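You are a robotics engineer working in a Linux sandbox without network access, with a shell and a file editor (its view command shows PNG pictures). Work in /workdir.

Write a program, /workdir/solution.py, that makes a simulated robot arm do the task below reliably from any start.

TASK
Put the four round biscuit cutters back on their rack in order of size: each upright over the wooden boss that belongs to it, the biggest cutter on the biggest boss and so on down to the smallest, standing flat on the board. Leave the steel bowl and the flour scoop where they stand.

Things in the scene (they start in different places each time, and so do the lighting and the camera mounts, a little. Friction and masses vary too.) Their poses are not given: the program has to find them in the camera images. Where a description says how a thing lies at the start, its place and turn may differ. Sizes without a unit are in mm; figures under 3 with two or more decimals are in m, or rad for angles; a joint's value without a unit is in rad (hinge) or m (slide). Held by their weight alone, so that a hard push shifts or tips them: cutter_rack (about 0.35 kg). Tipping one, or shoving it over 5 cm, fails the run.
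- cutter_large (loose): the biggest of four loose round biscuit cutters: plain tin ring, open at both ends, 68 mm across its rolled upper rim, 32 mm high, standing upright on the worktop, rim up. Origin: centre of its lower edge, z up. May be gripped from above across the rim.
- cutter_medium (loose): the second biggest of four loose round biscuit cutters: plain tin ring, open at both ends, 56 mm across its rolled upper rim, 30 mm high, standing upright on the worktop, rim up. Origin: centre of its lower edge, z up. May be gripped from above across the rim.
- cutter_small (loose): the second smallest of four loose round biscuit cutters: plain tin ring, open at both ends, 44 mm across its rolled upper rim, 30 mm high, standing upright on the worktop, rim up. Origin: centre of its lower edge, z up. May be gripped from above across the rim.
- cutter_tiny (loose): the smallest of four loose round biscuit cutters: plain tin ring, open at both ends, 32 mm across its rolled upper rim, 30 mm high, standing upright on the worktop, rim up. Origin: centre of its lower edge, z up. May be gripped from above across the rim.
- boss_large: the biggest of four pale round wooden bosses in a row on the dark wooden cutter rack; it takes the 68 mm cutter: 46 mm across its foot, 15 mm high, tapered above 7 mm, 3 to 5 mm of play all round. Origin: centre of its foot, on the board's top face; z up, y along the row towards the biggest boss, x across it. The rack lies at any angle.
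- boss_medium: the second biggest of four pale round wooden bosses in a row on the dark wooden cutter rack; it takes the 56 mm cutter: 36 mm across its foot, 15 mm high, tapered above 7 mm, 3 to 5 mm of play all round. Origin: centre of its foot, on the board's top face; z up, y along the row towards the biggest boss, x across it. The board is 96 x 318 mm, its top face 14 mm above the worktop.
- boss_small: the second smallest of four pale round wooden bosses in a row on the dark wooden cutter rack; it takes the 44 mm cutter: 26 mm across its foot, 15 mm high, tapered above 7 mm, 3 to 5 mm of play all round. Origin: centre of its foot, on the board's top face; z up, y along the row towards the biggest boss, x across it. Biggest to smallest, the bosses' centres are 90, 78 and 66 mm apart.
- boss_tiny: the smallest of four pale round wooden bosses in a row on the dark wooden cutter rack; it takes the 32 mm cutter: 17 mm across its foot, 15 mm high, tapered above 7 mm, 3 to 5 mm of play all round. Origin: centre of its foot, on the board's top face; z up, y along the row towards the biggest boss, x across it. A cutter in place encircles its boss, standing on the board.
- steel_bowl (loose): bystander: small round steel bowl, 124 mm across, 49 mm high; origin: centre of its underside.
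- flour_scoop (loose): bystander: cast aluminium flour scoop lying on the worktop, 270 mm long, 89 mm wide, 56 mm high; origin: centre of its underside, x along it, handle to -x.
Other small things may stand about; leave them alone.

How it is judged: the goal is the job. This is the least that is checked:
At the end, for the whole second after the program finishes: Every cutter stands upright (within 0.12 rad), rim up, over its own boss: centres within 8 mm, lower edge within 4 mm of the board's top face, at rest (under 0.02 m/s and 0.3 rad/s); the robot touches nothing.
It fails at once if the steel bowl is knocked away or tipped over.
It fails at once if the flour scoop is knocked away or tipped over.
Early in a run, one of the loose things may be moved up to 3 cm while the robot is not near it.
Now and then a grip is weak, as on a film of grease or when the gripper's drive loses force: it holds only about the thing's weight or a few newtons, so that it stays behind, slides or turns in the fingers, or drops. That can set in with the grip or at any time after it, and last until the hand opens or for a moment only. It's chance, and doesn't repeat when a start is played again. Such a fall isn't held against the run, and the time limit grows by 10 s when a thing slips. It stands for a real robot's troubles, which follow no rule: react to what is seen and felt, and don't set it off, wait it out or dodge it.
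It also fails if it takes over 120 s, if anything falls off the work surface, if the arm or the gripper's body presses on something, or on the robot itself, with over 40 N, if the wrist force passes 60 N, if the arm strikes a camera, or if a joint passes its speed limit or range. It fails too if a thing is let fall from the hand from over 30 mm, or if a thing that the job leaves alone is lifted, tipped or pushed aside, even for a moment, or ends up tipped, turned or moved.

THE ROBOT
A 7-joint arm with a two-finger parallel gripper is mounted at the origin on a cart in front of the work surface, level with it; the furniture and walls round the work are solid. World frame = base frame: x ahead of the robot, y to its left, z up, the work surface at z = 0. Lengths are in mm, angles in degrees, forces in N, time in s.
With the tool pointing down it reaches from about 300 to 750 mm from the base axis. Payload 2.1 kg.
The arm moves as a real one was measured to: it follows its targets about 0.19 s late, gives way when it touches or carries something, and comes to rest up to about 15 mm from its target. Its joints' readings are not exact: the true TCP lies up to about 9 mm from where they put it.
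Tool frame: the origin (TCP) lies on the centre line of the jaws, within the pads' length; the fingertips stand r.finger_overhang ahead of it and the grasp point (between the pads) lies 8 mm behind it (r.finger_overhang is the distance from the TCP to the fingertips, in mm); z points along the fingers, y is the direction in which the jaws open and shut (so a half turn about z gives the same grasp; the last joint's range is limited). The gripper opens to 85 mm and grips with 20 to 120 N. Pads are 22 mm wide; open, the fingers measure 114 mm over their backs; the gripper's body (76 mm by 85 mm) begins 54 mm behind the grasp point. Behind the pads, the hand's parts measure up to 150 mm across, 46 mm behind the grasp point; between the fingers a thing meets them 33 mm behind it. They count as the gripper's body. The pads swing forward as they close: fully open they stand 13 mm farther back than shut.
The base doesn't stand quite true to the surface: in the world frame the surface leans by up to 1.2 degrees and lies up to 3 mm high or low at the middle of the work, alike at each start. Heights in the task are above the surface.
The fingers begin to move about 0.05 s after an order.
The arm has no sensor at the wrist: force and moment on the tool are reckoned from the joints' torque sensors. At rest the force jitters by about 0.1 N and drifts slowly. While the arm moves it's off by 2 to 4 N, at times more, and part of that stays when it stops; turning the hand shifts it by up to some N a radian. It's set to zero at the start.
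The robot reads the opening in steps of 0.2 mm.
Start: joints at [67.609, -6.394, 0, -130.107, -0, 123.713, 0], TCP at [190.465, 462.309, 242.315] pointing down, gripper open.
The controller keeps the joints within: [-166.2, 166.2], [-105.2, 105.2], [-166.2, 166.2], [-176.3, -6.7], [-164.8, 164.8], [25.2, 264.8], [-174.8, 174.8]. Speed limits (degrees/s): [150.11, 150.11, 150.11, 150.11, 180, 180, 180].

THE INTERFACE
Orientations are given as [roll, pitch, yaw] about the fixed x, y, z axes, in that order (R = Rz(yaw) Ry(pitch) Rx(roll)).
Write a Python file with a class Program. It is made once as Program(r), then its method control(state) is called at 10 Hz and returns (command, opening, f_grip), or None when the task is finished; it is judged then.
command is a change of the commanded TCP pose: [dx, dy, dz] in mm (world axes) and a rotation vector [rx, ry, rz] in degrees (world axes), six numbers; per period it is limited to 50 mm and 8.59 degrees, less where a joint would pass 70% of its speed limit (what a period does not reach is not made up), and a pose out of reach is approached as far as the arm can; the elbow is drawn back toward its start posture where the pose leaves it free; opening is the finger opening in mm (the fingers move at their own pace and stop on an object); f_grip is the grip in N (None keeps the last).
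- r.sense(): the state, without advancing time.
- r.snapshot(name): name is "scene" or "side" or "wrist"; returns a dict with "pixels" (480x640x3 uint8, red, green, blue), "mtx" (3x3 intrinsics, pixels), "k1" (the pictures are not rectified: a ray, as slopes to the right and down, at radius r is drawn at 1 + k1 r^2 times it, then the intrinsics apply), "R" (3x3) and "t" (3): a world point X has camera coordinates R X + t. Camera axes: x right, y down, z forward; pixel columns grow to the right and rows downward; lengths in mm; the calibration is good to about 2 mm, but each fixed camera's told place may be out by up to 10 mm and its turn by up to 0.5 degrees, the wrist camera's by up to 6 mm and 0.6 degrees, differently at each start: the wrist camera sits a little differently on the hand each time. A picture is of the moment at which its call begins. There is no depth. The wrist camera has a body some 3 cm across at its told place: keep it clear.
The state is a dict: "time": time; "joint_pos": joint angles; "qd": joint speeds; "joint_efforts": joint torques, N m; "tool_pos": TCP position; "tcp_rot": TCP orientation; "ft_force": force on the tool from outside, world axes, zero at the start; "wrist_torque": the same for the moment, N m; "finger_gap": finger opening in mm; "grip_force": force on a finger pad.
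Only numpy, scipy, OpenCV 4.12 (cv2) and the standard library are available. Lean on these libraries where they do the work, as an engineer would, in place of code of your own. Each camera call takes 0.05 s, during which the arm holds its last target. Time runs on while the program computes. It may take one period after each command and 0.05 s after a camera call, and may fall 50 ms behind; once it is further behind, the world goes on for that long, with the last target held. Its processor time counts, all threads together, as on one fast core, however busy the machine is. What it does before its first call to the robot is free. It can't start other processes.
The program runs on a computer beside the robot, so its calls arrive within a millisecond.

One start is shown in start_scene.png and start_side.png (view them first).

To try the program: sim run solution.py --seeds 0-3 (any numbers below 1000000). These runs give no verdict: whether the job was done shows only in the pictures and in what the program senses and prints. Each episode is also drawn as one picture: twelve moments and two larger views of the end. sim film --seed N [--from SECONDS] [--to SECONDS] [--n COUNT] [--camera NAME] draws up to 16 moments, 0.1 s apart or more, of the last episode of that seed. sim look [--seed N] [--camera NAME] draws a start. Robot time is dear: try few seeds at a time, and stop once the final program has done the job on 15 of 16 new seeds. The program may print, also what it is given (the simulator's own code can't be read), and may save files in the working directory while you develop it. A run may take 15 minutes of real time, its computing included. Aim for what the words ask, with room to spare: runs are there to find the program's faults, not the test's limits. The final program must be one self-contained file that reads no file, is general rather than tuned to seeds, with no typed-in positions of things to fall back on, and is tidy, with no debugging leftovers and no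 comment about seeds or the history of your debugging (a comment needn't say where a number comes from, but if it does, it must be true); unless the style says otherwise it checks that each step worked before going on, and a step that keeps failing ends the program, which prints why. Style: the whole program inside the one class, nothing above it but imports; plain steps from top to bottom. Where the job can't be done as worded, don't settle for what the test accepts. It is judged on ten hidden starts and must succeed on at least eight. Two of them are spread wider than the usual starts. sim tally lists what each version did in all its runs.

View /workdir/start_scene.png

View /workdir/start_side.png

```bash
cd /workdir; ls -la; sim --help; nproc; python3 -c "import cv2,scipy,numpy;print(cv2.__version__,scipy.__version__,numpy.__version__)"
```

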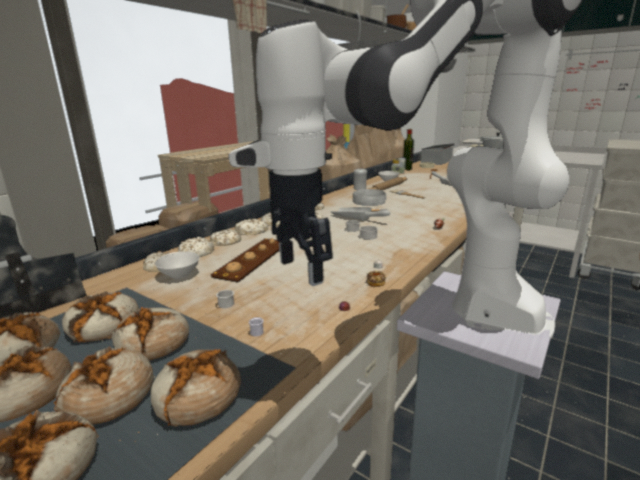

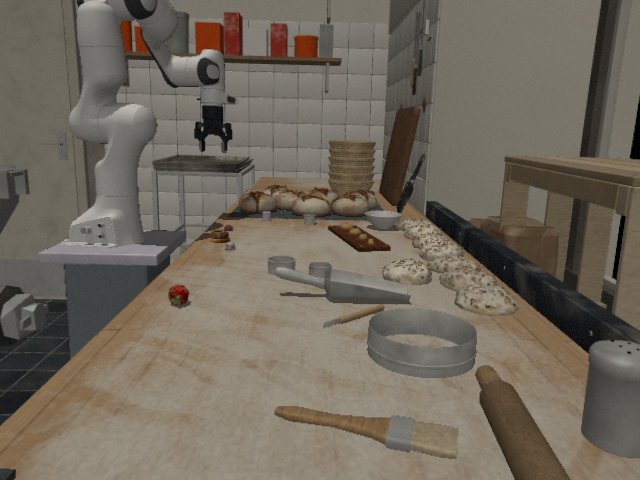

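```text
total 932
drwxr-xr-x  3 agent agent   4096 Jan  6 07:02 .
drwxr-xr-x 23 root  root    4096 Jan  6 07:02 ..
drwxr-xr-x  2 agent agent   4096 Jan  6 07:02 pics
-rw-r--r--  1 agent agent 465515 Jan  1  1970 start_scene.png
-rw-r--r--  1 agent agent 474250 Jan  1  1970 start_side.png
usage: sim [-h] {run,look,film,tally} ...

positional arguments:
  {run,look,film,tally}

options:
  -h, --help            show this help message and exit
4
4.12.0 1.16.1 2.3.5
```

```bash
cd /workdir; for c in run look film tally; do sim $c --help; done; ls pics; for s in 0 1 2; do sim look --seed $s --camera wrist; done
```

```text
usage: sim run [-h] [--seeds SEEDS] [--film] program

positional arguments:
  program

options:
  -h, --help     show this help message and exit
  --seeds SEEDS
  --film
usage: sim look [-h] [--seed SEED] [--camera CAMERA]

options:
  -h, --help       show this help message and exit
  --seed SEED
  --camera CAMERA
usage: sim film [-h] [--seed SEED] [--from START] [--to STOP] [--n N]
                [--camera CAMERA]

options:
  -h, --help       show this help message and exit
  --seed SEED
  --from START
  --to STOP
  --n N
  --camera CAMERA
usage: sim tally [-h] [program]

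positional arguments:
  program

options:
  -h, --help  show this help message and exit
picture: /workdir/pics/look_1.png
picture: /workdir/pics/look_2.png
picture: /workdir/pics/look_3.png
```

```bash
cd /workdir; for s in 0 1 2 3 4 5; do sim look --seed $s --camera scene; sim look --seed $s --camera side; done; python3 -c "
import cv2,numpy as np
I=[cv2.imread(f'pics/look_{i}.png') for i in range(1,16)]
print(I[0].shape)
cv2.imwrite('m0.png',np.hstack(I[:3]))
cv2.imwrite('m1.png',np.vstack([np.hstack(I[3:9:2]),np.hstack(I[4:10:2]),np.hstack(I[9:15:2]),np.hstack(I[10:16:2])]))
"
```

View /workdir/m0.png

View /workdir/m1.png

```text
picture: /workdir/pics/look_4.png
picture: /workdir/pics/look_5.png
picture: /workdir/pics/look_6.png
picture: /workdir/pics/look_7.png
picture: /workdir/pics/look_8.png
picture: /workdir/pics/look_9.png
picture: /workdir/pics/look_10.png
picture: /workdir/pics/look_11.png
picture: /workdir/pics/look_12.png
picture: /workdir/pics/look_13.png
picture: /workdir/pics/look_14.png
picture: /workdir/pics/look_15.png
(480, 640, 3)
```

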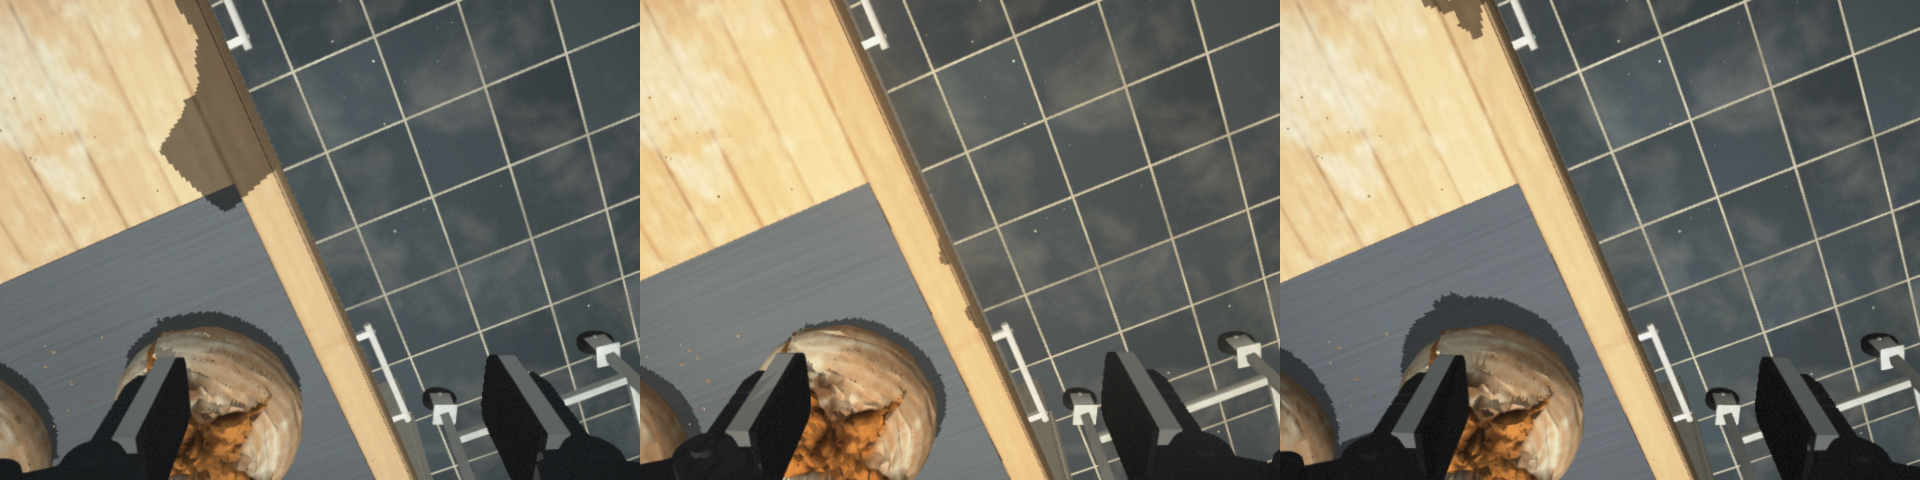

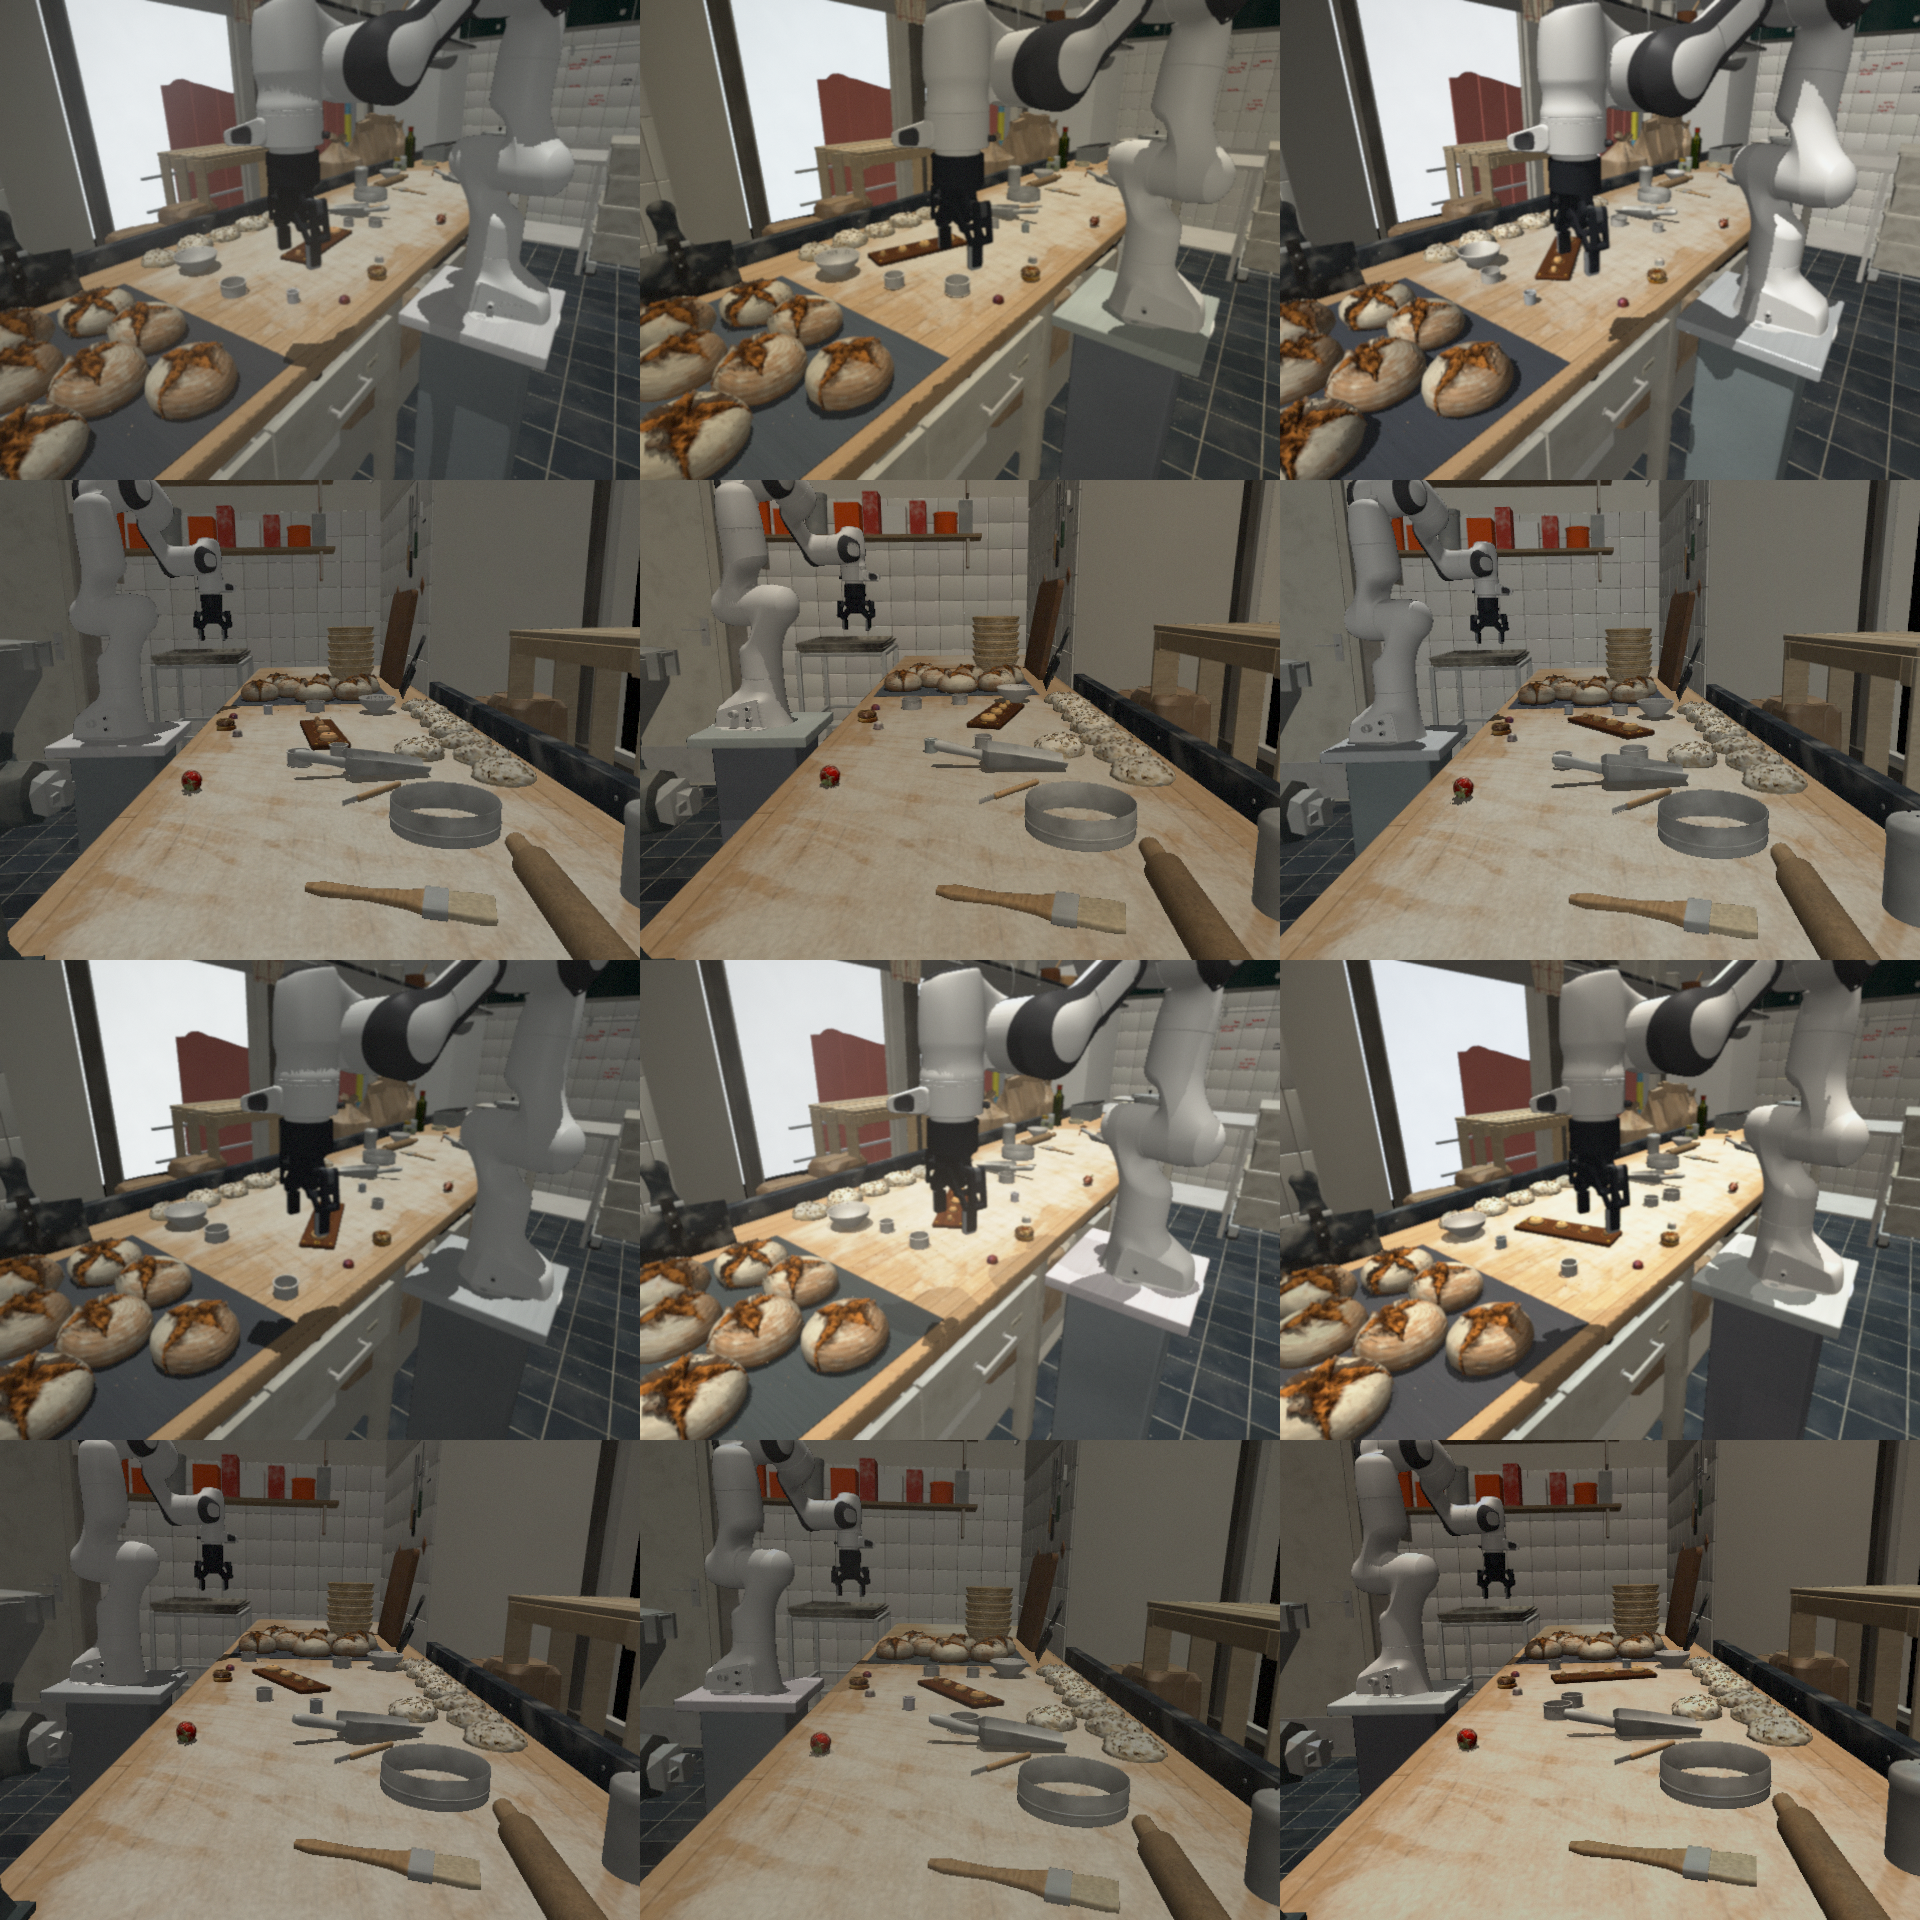

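```bash
cd /workdir; mkdir -p d; cat > ex1.py <<'E'
import numpy as np, pickle, time
from scipy.spatial.transform import Rotation as Rot
class Program:
    def __init__(s,r):
        s.r=r; s.g=s.run(); s.log=[]; s.shots=[]; s.op=85
    def control(s,st):
        s.st=st; s.log.append((st,getattr(s,'p',None)))
        return next(s.g,None)
    def go(s,p,yaw,v=35,wait=8):
        Rt=Rot.from_euler('xyz',[180,0,yaw],degrees=True)
        while True:
            d=np.array(p,float)-s.p; w=(Rt*s.R.inv()).as_rotvec(degrees=True)
            n=max(np.linalg.norm(d)/v,np.linalg.norm(w)/6,1)
            s.p=s.p+d/n; s.R=Rot.from_rotvec(w/n,degrees=True)*s.R
            yield (np.r_[d/n,w/n],s.op,40)
            if n==1: break
        for i in range(wait): yield (np.zeros(6),s.op,40)
    def shot(s):
        st=s.r.sense(); c=s.r.snapshot('wrist'); s.shots.append((st,c))
        Rt=Rot.from_euler('xyz',st['tcp_rot'],degrees=True).as_matrix()
        print(round(st['time'],2),s.p,np.round(st['tool_pos'],1),np.round(st['tcp_rot'],2),np.round(st['joint_pos'],0),np.round(st['ft_force'],1))
        print('  cam',np.round(Rt.T@(-np.array(c['R']).T@c['t']-st['tool_pos']),2))
    def run(s):
        st=s.st; print(st, s.r.finger_overhang,[a for a in dir(s.r) if a[0]!='_'])
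        s.p=np.array(st['tool_pos'],float); s.R=Rot.from_euler('xyz',st['tcp_rot'],degrees=True)
        for n in ['scene','side','wrist']:
            c=s.r.snapshot(n); print(n,c['mtx'],c['k1'],c['R'],-np.array(c['R']).T@c['t']); s.shots.append((st,c))
        print(s.R.as_matrix().T@np.array(c['R']).T)
        y0=st['tcp_rot'][2]
        for p,y in [([330,300,300],y0),([420,230,300],y0-35),([420,0,300],y0-67.6),([420,-230,300],y0-67.6)]:
            yield from s.go(p,y); s.shot()
        pickle.dump((s.log,s.shots),open('d/ex1_%d.pkl'%(time.time()*10),'wb'))
E
sim run ex1.py --seeds 0; ls d
```

```text
seed 0: ran (7.55 s)
  peaks (forces smoothed over 0.04 s; joint_speed as a share of its limit): {'wrist_N': 2.56, 'joint_speed': 0.25}
  printed:
    {'time': 0.0, 'joint_pos': array([ 6.76087596e+01, -6.27808331e+00,  4.85307759e-04, -1.30129004e+02,
            1.18394750e-06,  1.23722014e+02,  4.89905101e-04]), 'qd': array([-0.20024994, -0.08083197, -0.16859001, -0.00976031,  0.08561035,
            0.32609183,  0.04776278]), 'joint_efforts': array([ -0.47339995, -26.99068477,  -0.57310407,  23.13167586,
             0.6559275 ,   2.4609815 ,   0.08024967]), 'tool_pos': array([190.34884454, 462.03221953, 241.14368803]), 'tcp_rot': array([1.79999947e+02, 1.28907043e-01, 6.76087513e+01]), 'ft_force': array([0., 0., 0.]), 'wrist_torque': array([-0.00224233, -0.00145042, -0.00337282]), 'grip_force': 0.0, 'finger_gap': 85.491} 11.0 ['PlanningError', 'finger_overhang', 'sense', 'snapshot']
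    scene [[388.89584688   0.         323.96764547]
     [  0.         388.89584688 235.65378332]
     [  0.           0.           1.        ]] 0.007173291115179898 [[-0.81787443 -0.57514257 -0.0171011 ]
     [-0.19150176  0.30010839 -0.9344849 ]
     [ 0.54259422 -0.76101641 -0.3555918 ]] [-167.9346109   873.34332721  485.60921944]
    side [[536.08298497   0.         315.26771781]
     [  0.         536.08298497 236.61150708]
     [  0.           0.           1.        ]] 0.05658908765195929 [[ 0.99912812 -0.01410303 -0.03929516]
     [-0.04114065 -0.1724557  -0.98415775]
     [ 0.00710293  0.98491631 -0.17288555]] [  526.2045268  -1499.39554925   297.03967196]
    wrist [[513.1932062    0.         321.96758089]
     [  0.         513.1932062  246.02904748]
     [  0.           0.           1.        ]] -0.05691742463984933 [[-9.24656747e-01  3.80801551e-01 -2.81217779e-04]
     [ 3.61847713e-01  8.78862920e-01  3.10911885e-01]
     [ 1.18642880e-01  2.87385014e-01 -9.50438699e-01]] [162.67580202 387.93042545 371.57281712]
    [[-1.37359254e-04  9.49736805e-01  3.13049490e-01]
     [-9.99999951e-01 -2.18296572e-04  2.23495148e-04]
     [ 2.80599198e-04 -3.13049444e-01  9.49736788e-01]]
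    1.65 [330. 300. 300.] [332.4 304.7 298.3] [-179.87   -0.61   66.98] [  54.  -19.  -11. -134.   -3.  116.  -22.] [ 0.8  0.9 -0.6]
      cam [ -79.35    2.64 -130.25]
    3.1 [420. 230. 300.] [418.8 226.9 296.6] [ 1.7949e+02 -1.6000e-01  3.3390e+01] [  39.  -14.  -10. -130.   -3.  116.   -2.] [ 2.9 -1.  -0.8]
      cam [ -79.35    2.64 -130.25]
    4.65 [420.   0. 300.] [ 4.251e+02 -1.000e-01  2.981e+02] [179.8   -0.37   0.57] [  15.  -24.  -14. -138.   -6.  115.    5.] [ 2.6 -3.5 -0.9]
      cam [ -79.35    2.64 -130.25]
    6.2 [ 420. -230.  300.] [ 416.4 -227.9  297.6] [179.59   0.32  -0.42] [  -6.  -15.  -21. -129.   -6.  115.  -23.] [ 3.6 -3.1 -1.1]
      cam [ -79.35    2.64 -130.25]
seed 0 drawn, picture: /workdir/pics/film_1_0.png
1 run
ex1_17992190972.pkl
```

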